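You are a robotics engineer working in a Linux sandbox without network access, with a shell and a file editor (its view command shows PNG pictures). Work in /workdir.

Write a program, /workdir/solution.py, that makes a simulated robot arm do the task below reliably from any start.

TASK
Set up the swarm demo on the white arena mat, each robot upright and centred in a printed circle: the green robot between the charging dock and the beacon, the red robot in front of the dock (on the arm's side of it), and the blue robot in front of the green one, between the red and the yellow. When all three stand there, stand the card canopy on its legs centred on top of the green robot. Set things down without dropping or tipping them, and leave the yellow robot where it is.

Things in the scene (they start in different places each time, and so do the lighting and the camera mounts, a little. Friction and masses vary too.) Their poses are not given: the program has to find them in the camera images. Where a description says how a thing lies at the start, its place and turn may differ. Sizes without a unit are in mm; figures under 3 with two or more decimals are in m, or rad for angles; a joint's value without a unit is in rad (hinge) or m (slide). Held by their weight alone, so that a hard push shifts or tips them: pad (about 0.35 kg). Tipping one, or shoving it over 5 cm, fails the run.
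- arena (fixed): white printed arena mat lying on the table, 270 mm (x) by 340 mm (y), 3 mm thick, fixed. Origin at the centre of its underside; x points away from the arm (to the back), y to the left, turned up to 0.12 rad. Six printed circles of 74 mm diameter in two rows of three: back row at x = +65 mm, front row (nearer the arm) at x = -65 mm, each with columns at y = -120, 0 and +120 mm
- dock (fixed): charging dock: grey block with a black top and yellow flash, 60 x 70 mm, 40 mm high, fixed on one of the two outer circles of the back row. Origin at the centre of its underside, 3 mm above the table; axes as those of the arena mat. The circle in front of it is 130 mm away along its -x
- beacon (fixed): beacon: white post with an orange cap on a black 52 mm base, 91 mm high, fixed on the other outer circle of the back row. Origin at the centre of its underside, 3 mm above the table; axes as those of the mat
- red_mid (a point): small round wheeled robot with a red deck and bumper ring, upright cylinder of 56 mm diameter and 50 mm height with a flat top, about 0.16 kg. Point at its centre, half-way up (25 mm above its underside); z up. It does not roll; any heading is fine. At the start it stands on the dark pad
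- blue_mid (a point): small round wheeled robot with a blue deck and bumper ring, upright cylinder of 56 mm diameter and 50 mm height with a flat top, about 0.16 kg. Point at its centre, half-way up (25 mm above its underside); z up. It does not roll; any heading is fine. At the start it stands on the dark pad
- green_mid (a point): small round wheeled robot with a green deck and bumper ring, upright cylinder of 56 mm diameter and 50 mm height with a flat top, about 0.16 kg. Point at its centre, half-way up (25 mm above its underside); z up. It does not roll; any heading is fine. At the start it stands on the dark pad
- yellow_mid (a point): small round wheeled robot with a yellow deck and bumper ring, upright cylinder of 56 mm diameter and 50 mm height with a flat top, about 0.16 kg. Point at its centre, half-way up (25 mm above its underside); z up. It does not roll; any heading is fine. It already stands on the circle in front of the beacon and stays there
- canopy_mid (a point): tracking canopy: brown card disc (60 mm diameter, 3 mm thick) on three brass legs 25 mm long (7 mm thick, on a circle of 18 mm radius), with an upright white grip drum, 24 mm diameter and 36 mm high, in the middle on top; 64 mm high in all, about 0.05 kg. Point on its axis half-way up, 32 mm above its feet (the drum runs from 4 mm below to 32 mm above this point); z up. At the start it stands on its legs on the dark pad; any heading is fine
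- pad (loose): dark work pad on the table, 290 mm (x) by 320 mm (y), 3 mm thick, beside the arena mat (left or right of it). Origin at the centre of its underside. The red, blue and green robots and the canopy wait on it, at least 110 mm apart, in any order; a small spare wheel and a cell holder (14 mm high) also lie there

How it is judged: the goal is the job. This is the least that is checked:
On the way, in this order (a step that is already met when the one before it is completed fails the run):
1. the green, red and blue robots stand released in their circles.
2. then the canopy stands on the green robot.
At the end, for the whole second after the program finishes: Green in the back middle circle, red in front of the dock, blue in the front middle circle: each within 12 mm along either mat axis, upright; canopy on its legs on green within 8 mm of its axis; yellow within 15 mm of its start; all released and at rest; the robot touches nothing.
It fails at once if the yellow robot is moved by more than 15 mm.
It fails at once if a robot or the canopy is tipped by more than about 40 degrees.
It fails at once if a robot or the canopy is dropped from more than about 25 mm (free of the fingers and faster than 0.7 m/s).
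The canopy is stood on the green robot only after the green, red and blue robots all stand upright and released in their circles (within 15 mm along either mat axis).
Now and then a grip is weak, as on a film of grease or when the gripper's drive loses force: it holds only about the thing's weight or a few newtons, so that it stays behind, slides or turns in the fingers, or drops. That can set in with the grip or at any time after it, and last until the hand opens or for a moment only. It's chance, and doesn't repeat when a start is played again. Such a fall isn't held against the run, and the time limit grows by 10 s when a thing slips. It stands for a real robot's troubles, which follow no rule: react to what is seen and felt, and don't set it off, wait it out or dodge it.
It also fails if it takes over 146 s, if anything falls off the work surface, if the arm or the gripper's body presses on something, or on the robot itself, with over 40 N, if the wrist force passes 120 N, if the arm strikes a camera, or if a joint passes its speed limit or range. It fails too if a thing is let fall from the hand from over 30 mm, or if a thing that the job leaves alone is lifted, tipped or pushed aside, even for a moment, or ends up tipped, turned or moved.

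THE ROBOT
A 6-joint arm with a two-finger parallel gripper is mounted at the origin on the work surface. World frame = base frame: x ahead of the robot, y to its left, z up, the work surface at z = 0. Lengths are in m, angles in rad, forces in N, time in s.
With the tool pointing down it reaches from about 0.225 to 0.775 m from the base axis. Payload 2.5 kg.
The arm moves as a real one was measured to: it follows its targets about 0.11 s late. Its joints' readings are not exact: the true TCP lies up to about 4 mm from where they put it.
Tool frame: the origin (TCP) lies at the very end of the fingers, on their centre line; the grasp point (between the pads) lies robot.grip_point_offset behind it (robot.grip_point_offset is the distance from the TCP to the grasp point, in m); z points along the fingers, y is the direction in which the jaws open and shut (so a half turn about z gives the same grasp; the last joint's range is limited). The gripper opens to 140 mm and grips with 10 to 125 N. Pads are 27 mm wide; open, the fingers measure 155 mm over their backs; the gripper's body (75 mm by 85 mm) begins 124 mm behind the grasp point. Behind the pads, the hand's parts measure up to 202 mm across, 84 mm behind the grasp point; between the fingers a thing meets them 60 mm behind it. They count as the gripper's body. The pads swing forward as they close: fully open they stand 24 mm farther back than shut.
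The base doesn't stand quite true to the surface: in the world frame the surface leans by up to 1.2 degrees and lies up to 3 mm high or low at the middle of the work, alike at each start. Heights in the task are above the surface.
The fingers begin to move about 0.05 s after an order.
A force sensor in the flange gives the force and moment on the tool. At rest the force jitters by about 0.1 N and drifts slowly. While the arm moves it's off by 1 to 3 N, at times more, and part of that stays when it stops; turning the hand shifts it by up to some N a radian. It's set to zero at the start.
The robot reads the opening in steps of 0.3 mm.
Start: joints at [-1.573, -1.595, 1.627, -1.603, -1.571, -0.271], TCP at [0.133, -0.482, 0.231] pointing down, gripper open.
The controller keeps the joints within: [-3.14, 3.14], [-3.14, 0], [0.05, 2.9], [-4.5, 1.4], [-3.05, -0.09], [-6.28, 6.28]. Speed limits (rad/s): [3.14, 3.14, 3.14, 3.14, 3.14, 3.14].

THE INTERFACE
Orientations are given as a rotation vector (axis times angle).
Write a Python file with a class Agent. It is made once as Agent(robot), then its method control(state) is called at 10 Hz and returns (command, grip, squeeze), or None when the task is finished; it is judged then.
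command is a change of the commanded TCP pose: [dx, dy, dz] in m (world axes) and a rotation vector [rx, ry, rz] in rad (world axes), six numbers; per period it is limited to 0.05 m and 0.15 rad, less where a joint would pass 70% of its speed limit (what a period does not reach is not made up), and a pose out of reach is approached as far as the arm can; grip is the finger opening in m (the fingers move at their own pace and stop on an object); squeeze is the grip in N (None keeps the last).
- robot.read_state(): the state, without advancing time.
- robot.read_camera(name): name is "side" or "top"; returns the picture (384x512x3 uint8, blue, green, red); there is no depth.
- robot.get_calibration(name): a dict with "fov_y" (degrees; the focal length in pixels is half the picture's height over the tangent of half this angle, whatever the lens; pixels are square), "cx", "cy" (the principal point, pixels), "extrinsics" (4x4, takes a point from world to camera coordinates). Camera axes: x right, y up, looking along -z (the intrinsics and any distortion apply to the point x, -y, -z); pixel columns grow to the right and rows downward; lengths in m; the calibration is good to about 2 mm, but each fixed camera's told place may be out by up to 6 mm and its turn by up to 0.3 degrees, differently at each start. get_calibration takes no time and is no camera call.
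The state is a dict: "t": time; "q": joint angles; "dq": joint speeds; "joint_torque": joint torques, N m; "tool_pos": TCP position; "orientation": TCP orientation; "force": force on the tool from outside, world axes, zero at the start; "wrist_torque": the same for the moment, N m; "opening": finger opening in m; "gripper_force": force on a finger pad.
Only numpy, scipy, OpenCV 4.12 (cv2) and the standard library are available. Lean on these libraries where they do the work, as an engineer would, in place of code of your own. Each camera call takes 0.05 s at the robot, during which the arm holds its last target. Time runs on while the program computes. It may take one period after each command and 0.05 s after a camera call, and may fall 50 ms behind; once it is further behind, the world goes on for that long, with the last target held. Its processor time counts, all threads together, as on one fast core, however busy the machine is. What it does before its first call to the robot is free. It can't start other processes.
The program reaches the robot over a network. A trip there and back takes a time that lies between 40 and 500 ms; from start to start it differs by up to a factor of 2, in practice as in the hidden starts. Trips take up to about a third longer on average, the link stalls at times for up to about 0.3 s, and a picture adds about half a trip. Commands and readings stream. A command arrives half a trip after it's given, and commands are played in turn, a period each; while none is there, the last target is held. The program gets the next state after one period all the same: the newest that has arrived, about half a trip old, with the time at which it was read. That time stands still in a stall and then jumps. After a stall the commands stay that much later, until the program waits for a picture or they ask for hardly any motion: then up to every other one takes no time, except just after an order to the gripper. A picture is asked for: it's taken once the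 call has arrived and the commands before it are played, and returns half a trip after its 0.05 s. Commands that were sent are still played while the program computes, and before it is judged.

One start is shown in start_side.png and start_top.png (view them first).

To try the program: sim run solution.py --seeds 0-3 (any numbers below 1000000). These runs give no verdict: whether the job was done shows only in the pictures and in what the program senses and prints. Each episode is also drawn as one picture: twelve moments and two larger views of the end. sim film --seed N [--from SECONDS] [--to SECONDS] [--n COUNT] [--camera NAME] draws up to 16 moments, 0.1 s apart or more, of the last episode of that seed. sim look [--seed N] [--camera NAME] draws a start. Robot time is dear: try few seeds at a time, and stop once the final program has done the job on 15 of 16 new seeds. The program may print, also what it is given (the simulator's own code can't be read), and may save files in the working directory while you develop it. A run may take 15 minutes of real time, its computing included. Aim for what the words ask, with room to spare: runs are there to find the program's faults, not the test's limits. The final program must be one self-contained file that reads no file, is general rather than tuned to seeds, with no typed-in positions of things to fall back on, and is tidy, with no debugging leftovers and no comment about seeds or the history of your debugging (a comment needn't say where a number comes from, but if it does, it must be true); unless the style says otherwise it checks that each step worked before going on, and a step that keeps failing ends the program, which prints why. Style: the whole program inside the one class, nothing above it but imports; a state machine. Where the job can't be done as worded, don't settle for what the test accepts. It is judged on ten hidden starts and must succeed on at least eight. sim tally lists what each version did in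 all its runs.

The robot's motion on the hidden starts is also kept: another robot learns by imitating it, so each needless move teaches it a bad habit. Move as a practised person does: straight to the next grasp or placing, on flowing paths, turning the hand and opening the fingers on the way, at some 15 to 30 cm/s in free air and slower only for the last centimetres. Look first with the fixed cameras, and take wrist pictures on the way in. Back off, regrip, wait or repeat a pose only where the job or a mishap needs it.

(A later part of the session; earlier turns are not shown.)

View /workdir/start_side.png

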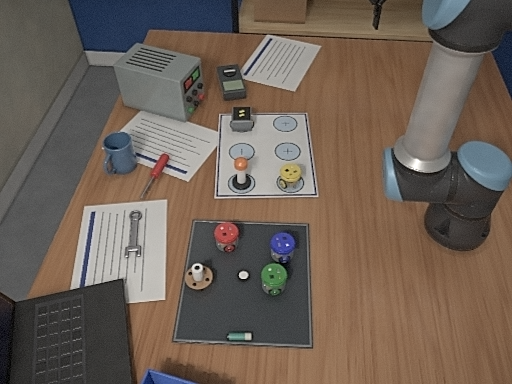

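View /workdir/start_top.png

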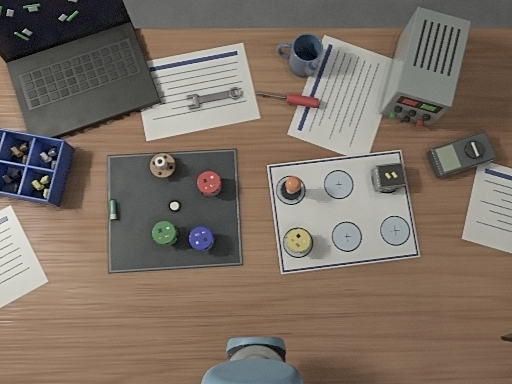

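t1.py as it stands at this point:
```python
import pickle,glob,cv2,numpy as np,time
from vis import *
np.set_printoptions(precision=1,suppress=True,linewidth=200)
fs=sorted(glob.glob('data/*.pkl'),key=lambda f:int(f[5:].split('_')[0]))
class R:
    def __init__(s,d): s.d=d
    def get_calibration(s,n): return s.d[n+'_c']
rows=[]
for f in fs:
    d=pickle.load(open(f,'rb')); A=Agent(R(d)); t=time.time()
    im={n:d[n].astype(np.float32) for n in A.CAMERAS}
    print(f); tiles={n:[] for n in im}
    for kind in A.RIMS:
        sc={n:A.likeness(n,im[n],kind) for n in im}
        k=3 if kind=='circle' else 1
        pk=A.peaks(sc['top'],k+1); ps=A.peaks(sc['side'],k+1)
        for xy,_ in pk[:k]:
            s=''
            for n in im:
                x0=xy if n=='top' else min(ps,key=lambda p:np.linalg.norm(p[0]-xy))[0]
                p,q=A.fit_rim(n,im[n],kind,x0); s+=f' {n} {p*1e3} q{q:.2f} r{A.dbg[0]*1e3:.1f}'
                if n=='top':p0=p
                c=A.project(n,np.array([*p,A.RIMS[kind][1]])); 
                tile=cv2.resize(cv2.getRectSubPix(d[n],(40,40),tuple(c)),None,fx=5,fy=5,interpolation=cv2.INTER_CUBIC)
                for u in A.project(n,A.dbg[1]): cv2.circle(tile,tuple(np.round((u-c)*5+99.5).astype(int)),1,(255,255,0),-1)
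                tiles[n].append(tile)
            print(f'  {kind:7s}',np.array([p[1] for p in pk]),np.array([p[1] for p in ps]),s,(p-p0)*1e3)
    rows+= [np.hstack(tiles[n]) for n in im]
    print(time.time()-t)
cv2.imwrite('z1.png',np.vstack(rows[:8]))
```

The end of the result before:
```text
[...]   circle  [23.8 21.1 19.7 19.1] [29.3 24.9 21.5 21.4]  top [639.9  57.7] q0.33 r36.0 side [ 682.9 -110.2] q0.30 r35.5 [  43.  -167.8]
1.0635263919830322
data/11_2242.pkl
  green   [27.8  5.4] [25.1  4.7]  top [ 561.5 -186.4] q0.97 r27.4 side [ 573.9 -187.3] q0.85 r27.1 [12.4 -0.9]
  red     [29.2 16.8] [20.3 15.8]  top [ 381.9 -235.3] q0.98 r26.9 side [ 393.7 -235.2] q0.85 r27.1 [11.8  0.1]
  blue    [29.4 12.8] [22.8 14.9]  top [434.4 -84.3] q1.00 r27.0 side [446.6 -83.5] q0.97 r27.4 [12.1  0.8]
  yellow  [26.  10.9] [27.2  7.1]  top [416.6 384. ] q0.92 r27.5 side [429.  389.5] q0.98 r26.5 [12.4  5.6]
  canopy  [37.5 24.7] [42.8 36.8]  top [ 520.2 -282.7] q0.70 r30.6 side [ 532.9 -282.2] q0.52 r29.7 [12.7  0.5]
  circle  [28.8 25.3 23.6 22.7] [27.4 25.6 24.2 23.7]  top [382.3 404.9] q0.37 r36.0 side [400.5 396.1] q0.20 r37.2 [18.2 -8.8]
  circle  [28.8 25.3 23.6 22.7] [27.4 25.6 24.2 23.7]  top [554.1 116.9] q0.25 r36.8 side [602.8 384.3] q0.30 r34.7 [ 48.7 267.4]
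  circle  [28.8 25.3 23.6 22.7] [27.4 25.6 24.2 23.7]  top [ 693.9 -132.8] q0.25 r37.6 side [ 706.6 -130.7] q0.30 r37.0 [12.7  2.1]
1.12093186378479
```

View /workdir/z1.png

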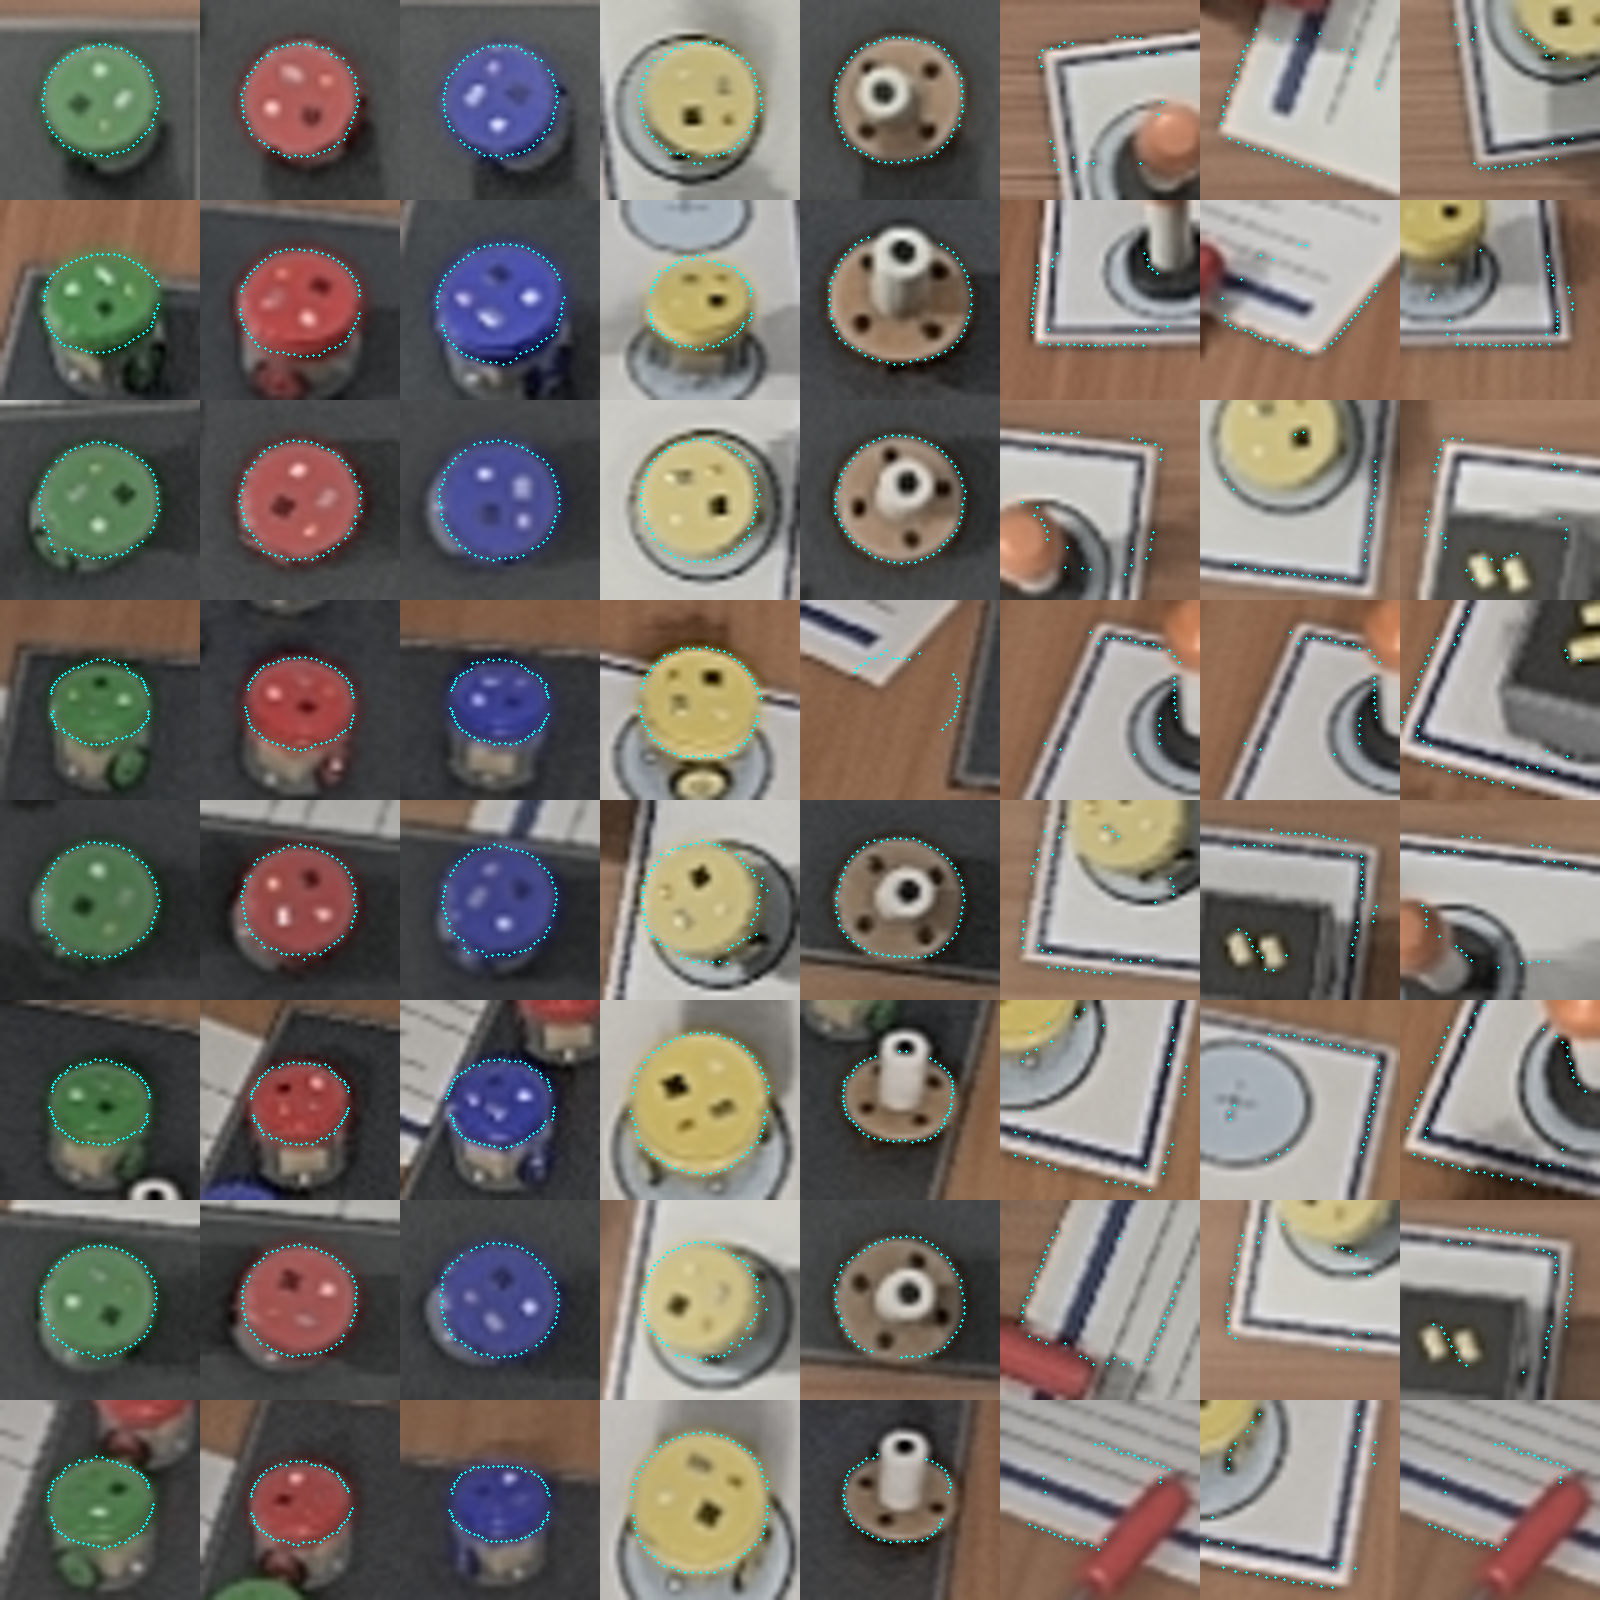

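```bash
cd /workdir; cat > vis.py <<'E'
import cv2
import numpy as np
from scipy.ndimage import gaussian_filter1d, map_coordinates
from scipy.optimize import least_squares
from scipy.spatial.transform import Rotation

class Agent:
    CAMERAS = ("top", "side")
    FLOOR = 0.003
    ROBOTS = ("green", "red", "blue")
    # radius, height over the floor, depth of the coloured band
    DECK = (0.027, 0.050, 0.010)
    RIMS = {"green": DECK, "red": DECK, "blue": DECK, "yellow": DECK,
            "canopy": (0.030, 0.028, 0.002), "circle": (0.0365, 0.0, 0.0)}
    CELL = 0.002
    WORKSPACE = ((0.2, -0.52), (0.8, 0.52))

    def __init__(self, robot):
        cv2.setNumThreads(1)
        self.robot = robot
        self.told = {n: robot.get_calibration(n) for n in self.CAMERAS}
        self.set_geometry(np.zeros(15))

    def set_geometry(self, x):
        self.table = np.eye(4)
        self.table[:3, :3] = cv2.Rodrigues(np.array([x[12], x[13], 0]))[0]
        self.table[2, 3] = x[14]
        self.cam, self.eye = {}, {}
        for i, name in enumerate(self.CAMERAS):
            c = self.told[name]
            f = 192 / np.tan(np.radians(c["fov_y"]) / 2)
            K = np.array([[f, 0, -c["cx"]], [0, -f, -c["cy"]], [0, 0, -1]])
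            fix = np.eye(4)
            fix[:3, :3] = cv2.Rodrigues(x[6*i:6*i+3])[0]
            fix[:3, 3] = x[6*i+3:6*i+6]
            E = fix @ c["extrinsics"] @ self.table
            self.cam[name] = K @ E[:3]
            self.eye[name] = -E[:3, :3].T @ E[:3, 3]

    def project(self, name, pts):
        p = pts @ self.cam[name][:, :3].T + self.cam[name][:, 3]
        return p[..., :2] / p[..., 2:]

    @staticmethod
    def tint(img, kind):
        b, g, r = np.moveaxis(img, -1, 0)
        if kind == "red": m = r - g - 1.5 * np.abs(g - b)
        elif kind == "green": m = g - np.maximum(r, b)
        elif kind == "blue": m = b - np.maximum(r, g) - np.maximum(g - r, 0)
        elif kind == "yellow": m = np.minimum(r, g) - b - 0.7 * np.abs(r - g)
        elif kind == "canopy": m = r - b - 1.5 * np.abs(r - 2 * g + b)
        else: m = 255 - g
        return np.maximum(m, 0)

    def plan_view(self, name, img, z, corner, size):
        P = self.cam[name]
        H = np.column_stack([P[:, 0] * self.CELL, P[:, 1] * self.CELL, P @ [*corner, z, 1]])
        return cv2.warpPerspective(img, H, size, flags=cv2.INTER_LINEAR | cv2.WARP_INVERSE_MAP, borderMode=cv2.BORDER_REPLICATE)

    def ring(self, inner, outer):
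        n = int(outer / self.CELL)
        d = np.hypot(*np.mgrid[-n:n+1, -n:n+1]) * self.CELL
        return ((d >= inner) & (d <= outer)).astype(np.uint8)

    def ring_mean(self, view, inner, outer):
        k = self.ring(inner, outer).astype(np.float32)
        return cv2.filter2D(view, -1, k / k.sum())

    def spot(self, name, img, kind, base, area, count=1):
        radius, height, band = self.RIMS[kind]
        corner = np.asarray(area[0])
        size = tuple(((area[1] - corner) / self.CELL).astype(int))
        view = self.plan_view(name, img, self.FLOOR + base + height - band / 2, corner, size)
        if kind == "circle":
            cool = np.clip(view[..., 0] - view[..., 2], -8, 15) * (view[..., 1] > 100)
            dark = self.tint(view, kind)
            line = self.ring_mean(dark, 0.035, 0.038) - np.maximum(self.ring_mean(dark, 0, 0.032), self.ring_mean(dark, 0.040, 0.044))
            score = np.minimum(2 * (self.ring_mean(cool, 0, 0.033) - self.ring_mean(cool, 0.040, 0.048)), line)
        elif kind == "canopy":
            grey = self.plan_view(name, img, self.FLOOR + base + 0.064, corner, size)[..., 0]
            dot = cv2.erode(grey, self.ring(0.008, 0.0095)) - grey
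            score = np.minimum(self.ring_mean(self.tint(view, kind), 0.016, 0.028), cv2.dilate(dot, np.ones((3, 3))) / 2)
        else:
            view = np.minimum(self.tint(view, kind), 30)
            score = self.ring_mean(view, 0, radius) - self.ring_mean(view, radius + 0.006, radius + 0.016)
        out = []
        for _ in range(count):
            _, best, _, at = cv2.minMaxLoc(score)
            out.append((corner + self.CELL * np.array(at), best))
            cv2.circle(score, at, int(0.05 / self.CELL), -1e3, -1)
        return out

    def fit_rim(self, name, img, kind, xy, base=0.0):
        radius, height, band = self.RIMS[kind]
        a = np.linspace(0, 2 * np.pi, 60, endpoint=False)
        rays = np.column_stack([np.cos(a), np.sin(a)])
        for reach in (0.009, 0.006):
            z = self.FLOOR + base + height - band * (rays @ (self.eye[name][:2] - xy) > 0)
            s = np.arange(-reach, reach, 0.0005)
            pts = np.empty((len(a), len(s), 3))
            pts[..., :2] = xy + rays[:, None] * (radius + s[:, None])
            pts[..., 2] = z[:, None]
            px = self.project(name, pts).astype(np.float32)
            prof = self.tint(cv2.remap(img, px, None, cv2.INTER_LINEAR), kind)
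            edge = -gaussian_filter1d(prof, 3, axis=1, order=2 if kind == "circle" else 1, mode="nearest")
            strength = edge.max(axis=1)
            ok = strength >= 0.35 * np.percentile(strength, 80)
            A = np.vstack([np.column_stack([rays[ok], np.ones(ok.sum())]), [0, 0, 2]])
            out = np.append(s[edge.argmax(axis=1)][ok] * 1e3, 0)
            fit = least_squares(lambda x: A @ x - out, np.zeros(3), jac=lambda x: A.copy(), loss="cauchy", ftol=1e-4)
            self.dbg = (radius + fit.x[2]/1e3, np.column_stack([xy+rays[ok]*(radius+out[:-1,None]/1e3), z[ok]]))
            xy = xy + fit.x[:2] / 1e3
        return xy, np.sum(np.abs(fit.fun[:-1]) < 1.5) / len(a)

    def adjust(self, marks):
        """marks: list of (kind, {cam: xy})"""
        z = np.array([self.FLOOR + self.RIMS[k][1] - self.RIMS[k][2] / 2 for k, _ in marks])
        px = {n: self.project(n, np.column_stack([[m[n] for _, m in marks], z])) for n in self.CAMERAS}
        sigma = np.array(([0.002] * 3 + [0.003] * 3) * 2 + [0.012, 0.012, 0.006])
        def res(x):
            self.set_geometry(x[:15] * sigma)
            xy = x[15:].reshape(-1, 2)
            pts = np.column_stack([xy, z])
            d = np.linalg.norm(xy[[0, 1, 0]] - xy[[2, 2, 1]], axis=1)
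            return np.concatenate([x[:15], (d - [0.13, 0.12, np.hypot(0.13, 0.12)]) / 0.0005, [(self.table[2] @ [*xy.mean(axis=0), 0, 1]) / 0.002]] +
                [(self.project(n, pts) - px[n]).ravel() / 0.3 for n in self.CAMERAS])
        fit = least_squares(res, np.concatenate([np.zeros(15)] + [m["top"] for _, m in marks]), method="lm", ftol=1e-4)
        self.res = res(fit.x)
        return fit.x[:15]*sigma, fit.x[15:].reshape(-1, 2)
E
cat > t1.py <<'E'
import pickle,glob,cv2,numpy as np,time
from vis import *
np.set_printoptions(precision=1,suppress=True,linewidth=220)
fs=sorted(glob.glob('data/*.pkl'),key=lambda f:int(f[5:].split('_')[0]))
class R:
    def __init__(s,d): s.d=d
    def get_calibration(s,n): return s.d[n+'_c']
for f in fs:
    d=pickle.load(open(f,'rb')); A=Agent(R(d)); t=time.process_time()
    im={n:d[n].astype(np.float32) for n in A.CAMERAS}
    print(f); marks=[]
    for kind in A.RIMS:
        k=3 if kind=='circle' else 1
        pk=A.spot('top',im['top'],kind,0,A.WORKSPACE,k+1)
        for xy,_ in pk[:k]:
            s='';m={}
            ps=A.spot('side',im['side'],kind,0,(xy-.07,xy+.07),2)
            for n in im:
                x0=xy if n=='top' else ps[0][0]
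                p,q=A.fit_rim(n,im[n],kind,x0); s+=f' {n} {p*1e3} q{q:.2f} r{A.dbg[0]*1e3:.1f}'; m[n]=p
            marks.append((kind,m))
            if kind in('circle','canopy'):print(f'  {kind:7s}',np.array([p[1] for p in pk]),np.array([p[1] for p in ps]),s,(m['side']-m['top'])*1e3)
    t1=time.process_time()
    c=sorted(marks[5:],key=lambda m:-m[1]['top'][0]); c[1:]=sorted(c[1:],key=lambda m:-np.linalg.norm(m[1]['top']-c[0][1]['top']))
    x,xy=A.adjust(c+marks[:5])
    print(x*1e3,A.res[15:19]);print(A.res[19:].reshape(2,-1)*.3)
    print(t1-t,time.process_time()-t1)
E
python3 t1.py
```

```text
data/0_882.pkl
  canopy  [34.4 17.7] [31.4  4.4]  top [419.  252.3] q0.92 r31.2 side [422.9 246.7] q0.80 r30.4 [ 3.9 -5.6]
  circle  [36.2 36.2 33.5  6.3] [34.4  2.5]  top [ 434.1 -221.3] q1.00 r35.2 side [ 437.1 -228.9] q0.95 r35.3 [ 3.1 -7.6]
  circle  [36.2 36.2 33.5  6.3] [26.1  1.6]  top [ 562.8 -207.3] q1.00 r35.1 side [ 565.9 -215.3] q0.75 r35.1 [ 3.1 -7.9]
  circle  [36.2 36.2 33.5  6.3] [32.   0.6]  top [ 447.1 -340.2] q1.00 r35.2 side [ 449.9 -348.4] q0.92 r35.3 [ 2.8 -8.1]
[-0.7  1.4  0.5 -1.4 -1.5 -0.7  1.2 -0.1 -0.2 -1.1  1.  -1.2 -2.5  3.3  1. ] [-0.2 -0.1 -0.4 -0.3]
[[ 0.   0.   0.1  0.1  0.1  0.1 -0.2 -0.  -0.1 -0.1  0.   0.  -0.1 -0.1  0.2 -0. ]
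 [-0.2  0.2 -0.   0.  -0.   0.1  0.1 -0.3  0.1 -0.1 -0.   0.   0.2 -0.2  0.   0.2]]
0.6127481699999999 0.05741662000000014
data/1_881.pkl
  canopy  [34.  19.8] [33.7  7.1]  top [ 549.3 -108.2] q0.83 r30.9 side [ 540.9 -102.8] q0.72 r31.0 [-8.5  5.4]
  circle  [38.2 37.6 34.9  8. ] [40.   2.8]  top [559.1 205.7] q0.98 r35.2 side [550.5 210. ] q1.00 r35.0 [-8.6  4.3]
  circle  [38.2 37.6 34.9  8. ] [42.  -0.1]  top [430.1 221.1] q1.00 r35.3 side [422.5 224.8] q1.00 r35.0 [-7.5  3.7]
  circle  [38.2 37.6 34.9  8. ] [37.8  2.1]  top [444.5 340. ] q0.98 r35.2 side [436.3 343.2] q1.00 r35.0 [-8.2  3.2]
[ 1.6 -0.  -1.2  0.4  2.3  0.6 -1.1 -0.4  0.9  2.  -2.9 -2.1  1.5 -4.5 -3. ] [-0.2 -0.1 -0.3 -0.4]
[[ 0.   0.1 -0.   0.2  0.1  0.1 -0.  -0.1  0.  -0.1 -0.  -0.1 -0.3 -0.3  0.2  0.2]
 [-0.2 -0.1 -0.1  0.1 -0.   0.1  0.1 -0.1  0.1  0.   0.1 -0.1  0.3 -0.3 -0.3  0.2]]
0.5663749100000004 0.05932491999999989
data/2_1177.pkl
  canopy  [30.2 16.7] [35.8 20.3]  top [ 442.5 -106.6] q0.88 r30.6 side [445.8 -97.5] q0.50 r30.5 [3.4 9.1]
  circle  [35.4 34.7 33.4  5.9] [41.6  0.7]  top [470.  239.7] q1.00 r35.4 side [471.7 247.2] q1.00 r35.1 [1.7 7.5]
  circle  [35.4 34.7 33.4  5.9] [41.2  0.6]  top [599.4 227.3] q1.00 r35.3 side [600.3 234.4] q1.00 r35.1 [1.  7.2]
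  circle  [35.4 34.7 33.4  5.9] [39.2  0.5]  top [458.  120.3] q0.98 r35.3 side [460.3 128.6] q1.00 r35.1 [2.2 8.3]
[-0.1 -1.  -0.8  1.3 -0.7  0.5 -1.5  0.9  0.7 -1.  -2.8 -1.3 -3.3 -2.2 -1.9] [-0.  -0.1  0.  -0.4]
[[ 0.3  0.1  0.1 -0.   0.2  0.  -0.1 -0.1 -0.1  0.1  0.   0.1 -0.5  0.   0.1 -0.2]
 [-0.1  0.3  0.   0.1 -0.   0.2  0.2 -0.1 -0.1 -0.2 -0.1  0.  -0.  -0.4  0.2  0.1]]
0.5384811999999997 0.044622270000000075
data/3_1174.pkl
  canopy  [29.4 18.9] [28.4  6. ]  top [ 414.5 -141.1] q0.87 r30.2 side [ 419.8 -133.4] q0.58 r30.0 [5.2 7.7]
  circle  [36.6 34.9 33.4  5.1] [39.6 -0. ]  top [472.5 210.3] q0.98 r35.0 side [475.7 216.1] q1.00 r35.1 [3.2 5.8]
  circle  [36.6 34.9 33.4  5.1] [32.5  0.2]  top [601.1 196.7] q0.95 r35.0 side [604.  203.3] q1.00 r35.0 [2.9 6.6]
  circle  [36.6 34.9 33.4  5.1] [34.5 -0.3]  top [460.2  92. ] q1.00 r35.1 side [464.2  97.6] q1.00 r35.0 [3.9 5.6]
[-0.4 -0.7 -2.2  1.1 -1.3 -1.8 -0.8  1.9  1.7 -1.  -2.1 -0.9 -1.3 -1.3 -2.2] [-0.2 -0.2 -0.4 -0.8]
[[ 0.1  0.1  0.4  0.2  0.2  0.2 -0.1 -0.   0.1 -0.1 -0.1 -0.2 -0.5 -0.1 -0.   0. ]
 [-0.3  0.2  0.   0.2 -0.1  0.3  0.  -0.2  0.1  0.1  0.2 -0.2  0.1 -0.4 -0.  -0.1]]
0.5245611889999995 0.05968307000000017
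data/4_1180.pkl
  canopy  [28.6 15.1] [32.8 10.1]  top [446. 254.] q0.90 r30.6 side [445.6 260.1] q0.82 r30.8 [-0.4  6.1]
  circle  [35.2 35.  34.   5.2] [32.5 -0. ]  top [ 474.8 -234.7] q1.00 r35.5 side [ 474.1 -233.7] q0.98 r35.3 [-0.8  0.9]
  circle  [35.2 35.  34.   5.2] [31.4  2.7]  top [ 605.2 -232.2] q1.00 r35.4 side [ 604.7 -232.1] q0.97 r35.5 [-0.6  0.1]
  circle  [35.2 35.  34.   5.2] [29.7  0.6]  top [ 472.3 -114.5] q1.00 r35.3 side [ 471.7 -112.2] q0.95 r35.6 [-0.6  2.3]
[  0.1  -0.4  -0.1   1.3   0.   -0.6   0.1  -0.1   0.2  -0.   -1.1   0.7 -14.3   0.8  -0.3] [ 0.1 -0.1  0.1 -0.2]
[[ 0.   0.1 -0.   0.   0.   0.  -0.1 -0.1 -0.1  0.   0.   0.   0.1 -0.   0.1  0. ]
 [-0.   0.1 -0.  -0.  -0.1 -0.1  0.1 -0.2  0.  -0.1 -0.   0.   0.   0.1 -0.   0.1]]
0.5246684209999994 0.06247655100000049
data/5_1176.pkl
  canopy  [24.6 16.8] [35.  12.3]  top [417.5 352.8] q0.88 r30.5 side [417.3 356. ] q0.92 r30.6 [-0.2  3.2]
  circle  [33.3 32.8 30.9  5.1] [34.3  0.6]  top [ 518.5 -174.6] q0.98 r35.1 side [ 521.5 -172.2] q0.93 r35.1 [3.  2.4]
  circle  [33.3 32.8 30.9  5.1] [35.5  0.1]  top [ 389.2 -167.3] q1.00 r35.1 side [ 392. -165.] q0.97 r35.2 [2.8 2.3]
  circle  [33.3 32.8 30.9  5.1] [33.1  0. ]  top [395.9 -47.9] q1.00 r35.1 side [397.8 -45.5] q1.00 r35.0 [2.  2.4]
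[-0.1 -0.3 -2.7  0.9 -0.1 -0.9  0.1  1.6  2.1 -0.1 -1.2  0.  -3.9  3.6  0.9] [-0.2 -0.2  0.  -0.4]
[[ 0.1 -0.1 -0.1  0.   0.   0.  -0.1 -0.1 -0.1  0.1 -0.2  0.1  0.  -0.2  0.2  0.1]
 [-0.   0.1 -0.1  0.1  0.  -0.1  0.1 -0.1 -0.1 -0.1 -0.1 -0.2  0.3  0.1 -0.1  0.1]]
0.5181829809999998 0.06384893999999974
data/6_1707.pkl
  canopy  [24.3 17.2] [29.   5.7]  top [ 451.5 -279.1] q0.82 r31.1 side [ 452.  -273.7] q0.67 r31.3 [0.5 5.4]
  circle  [33.4 32.6 30.7  5.5] [40.6  0.3]  top [462.3 183.7] q1.00 r35.2 side [465.9 190.6] q1.00 r35.3 [3.7 6.9]
  circle  [33.4 32.6 30.7  5.5] [39.9  0. ]  top [592.  180.2] q1.00 r35.2 side [595.7 185.9] q1.00 r35.3 [3.7 5.7]
  circle  [33.4 32.6 30.7  5.5] [37.3  0.2]  top [459.1  64. ] q1.00 r35.2 side [462.1  70.5] q1.00 r35.3 [3.  6.5]
[ -0.6  -0.9   2.8   1.5  -1.6  -1.   -1.   -0.9  -2.2  -1.6  -1.5   0.4 -11.1  -6.9  -4.2] [ 0.1 -0.1  0.1 -0.2]
[[ 0.3  0.   0.2 -0.   0.3  0.  -0.1  0.1  0.1 -0.  -0.2  0.  -0.6 -0.3 -0.   0.1]
 [ 0.   0.3 -0.   0.2 -0.1  0.3 -0.1 -0.1 -0.   0.1  0.  -0.3  0.3 -0.5 -0.1 -0.1]]
0.55606138 0.05953119999999945
data/7_1713.pkl
  canopy  [29.7 16.3] [32.9 18.9]  top [560.5 -57. ] q0.93 r30.6 side [557.  -59.8] q0.68 r31.2 [-3.5 -2.7]
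  circle  [36.3 35.5 33.4  6.4] [41.1  1.3]  top [407.7 234.3] q1.00 r35.3 side [403.8 231.9] q1.00 r35.3 [-3.9 -2.4]
  circle  [36.3 35.5 33.4  6.4] [40.6 -0. ]  top [537.2 243. ] q1.00 r35.2 side [533.2 240.7] q1.00 r35.3 [-4.  -2.3]
  circle  [36.3 35.5 33.4  6.4] [37.4  1.6]  top [399.7 353.6] q0.98 r35.1 side [395.7 351.7] q1.00 r35.2 [-4.  -1.9]
[ 0.8  0.7 -0.9 -0.6  1.1 -0.   0.7 -0.2  0.7  1.2  0.  -0.8 -6.  -2.9 -1.2] [-0.1 -0.  -0.1 -0. ]
[[ 0.1  0.1  0.1  0.1  0.1  0.1  0.   0.   0.1  0.   0.  -0.1 -0.3 -0.2 -0.1  0. ]
 [-0.1  0.  -0.1  0.1 -0.1  0.1 -0.   0.1 -0.   0.2  0.1  0.   0.3 -0.3 -0.  -0.1]]
0.5267435999999996 0.05772099999999991
data/8_1710.pkl
  canopy  [26.9 16.1] [28.3  4.5]  top [584.  256.1] q0.83 r30.8 side [587.  262.9] q0.83 r30.5 [3.  6.7]
  circle  [34.8 34.7 32.6  7.6] [31.9  1.8]  top [ 566.7 -227.9] q0.98 r35.3 side [ 570.2 -223.5] q0.97 r35.3 [3.5 4.4]
  circle  [34.8 34.7 32.6  7.6] [31.6 -0.2]  top [ 436.9 -219.6] q1.00 r35.3 side [ 440.3 -214.9] q0.92 r35.3 [3.4 4.7]
  circle  [34.8 34.7 32.6  7.6] [30.2  0.7]  top [444.4 -99.8] q0.98 r35.1 side [447.8 -94.9] q0.98 r35.2 [3.5 4.9]
[-0.3 -0.6 -0.5  1.5 -1.3 -0.6 -0.4  0.8  0.5 -1.3 -1.7  0.2 -9.1 -2.4 -1.9] [ 0.  -0.1 -0.1 -0.3]
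[[ 0.   0.   0.   0.1  0.   0.1 -0.1  0.  -0.  -0.1 -0.1 -0.   0.  -0.2  0.2  0.1]
 [-0.1 -0.  -0.1  0.1 -0.1 -0.1 -0.  -0.1  0.1 -0.   0.  -0.1  0.2  0.1 -0.1  0.1]]
0.5110570709999998 0.06625138099999983
data/9_1716.pkl
  canopy  [34.  22.8] [36.9  4.6]  top [525.8 292.8] q0.93 r30.6 side [518.6 301.8] q0.83 r30.3 [-7.1  9. ]
  circle  [34.7 34.3 32.3  4.8] [28.6  0.1]  top [ 422.6 -182.6] q0.98 r35.3 side [ 419.1 -169.2] q0.97 r34.8 [-3.6 13.4]
  circle  [34.7 34.3 32.3  4.8] [29.6  1. ]  top [ 552.4 -174.4] q0.97 r35.3 side [ 547.4 -160.2] q0.87 r34.8 [-5.  14.2]
  circle  [34.7 34.3 32.3  4.8] [23.1  0.1]  top [ 430.2 -302.4] q0.98 r35.3 side [ 427.6 -287.5] q0.92 r34.8 [-2.6 14.9]
[ 1.2 -0.9 -2.4  2.3  2.1  0.7 -1.6  0.8  1.7  1.4 -4.6 -1.3  1.  -2.2 -2.1] [-0.1  0.  -0.  -0.5]
[[ 0.   0.   0.  -0.1  0.1  0.  -0.1 -0.  -0.1  0.1 -0.2  0.1 -0.1 -0.3  0.2  0.2]
 [-0.1  0.   0.1  0.1  0.   0.1  0.  -0.1 -0.1 -0.1 -0.1 -0.3  0.3 -0.  -0.2  0.2]]
0.5387730179999997 0.05964364999999994
data/10_2239.pkl
  canopy  [25.3 15.7] [26.5  9. ]  top [ 595.8 -179.2] q0.82 r30.9 side [ 595.6 -167.5] q0.53 r30.2 [-0.2 11.7]
  circle  [33.4 32.4 31.   4.7] [33.5  0.9]  top [485.6 209. ] q1.00 r35.2 side [483.5 219.5] q1.00 r35.1 [-2.  10.5]
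  circle  [33.4 32.4 31.   4.7] [32.2  0.9]  top [614.7 197.7] q1.00 r35.3 side [612.5 208.9] q1.00 r35.2 [-2.2 11.2]
  circle  [33.4 32.4 31.   4.7] [32.3  0.7]  top [475.1  89.7] q1.00 r35.2 side [473.7 100.6] q1.00 r35.2 [-1.4 10.9]
[ 0.4 -1.5 -1.8  2.5  0.4 -0.9 -1.5  0.9  1.5  0.2 -3.1  0.3 -3.3  0.3 -1. ] [ 0.  -0.1  0.  -0.6]
[[ 0.2  0.1  0.1  0.1  0.2  0.1 -0.2 -0.   0.  -0.  -0.  -0.1 -0.4  0.   0.1 -0.1]
 [-0.1  0.2 -0.1  0.1 -0.1  0.2  0.1 -0.3  0.   0.1  0.1 -0.   0.  -0.4  0.1  0.2]]
0.5481912790000001 0.06210598999999917
data/11_2242.pkl
  canopy  [35.7 18.6] [33.4 10.6]  top [ 520.4 -282.7] q0.78 r30.8 side [ 532.4 -284. ] q0.45 r30.0 [12.  -1.4]
  circle  [36.9 36.7 34.8  6.5] [38.7  0.7]  top [403.7 265.8] q0.98 r35.2 side [415.7 266.7] q1.00 r35.2 [12.   0.8]
  circle  [36.9 36.7 34.8  6.5] [38.5  0.2]  top [532.6 251.6] q1.00 r35.1 side [544.7 252.2] q1.00 r35.3 [12.2  0.7]
  circle  [36.9 36.7 34.8  6.5] [36.4  0.9]  top [390.6 147.1] q0.97 r35.2 side [402.7 147.4] q1.00 r35.2 [12.   0.3]
[-1.9 -0.2  0.5 -0.  -4.  -0.9  0.   1.7 -0.3 -3.8  0.2 -0.4 -6.6 -3.1 -1.8] [ 0.  -0.1 -0.1 -0.3]
[[ 0.3  0.   0.3  0.   0.3  0.  -0.  -0.  -0.1 -0.  -0.1 -0.  -0.6 -0.1 -0.   0. ]
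 [-0.1  0.3 -0.   0.3 -0.1  0.3  0.1 -0.1  0.  -0.1  0.  -0.1  0.1 -0.5 -0.  -0. ]]
0.5862046280000008 0.06379489899999946
```

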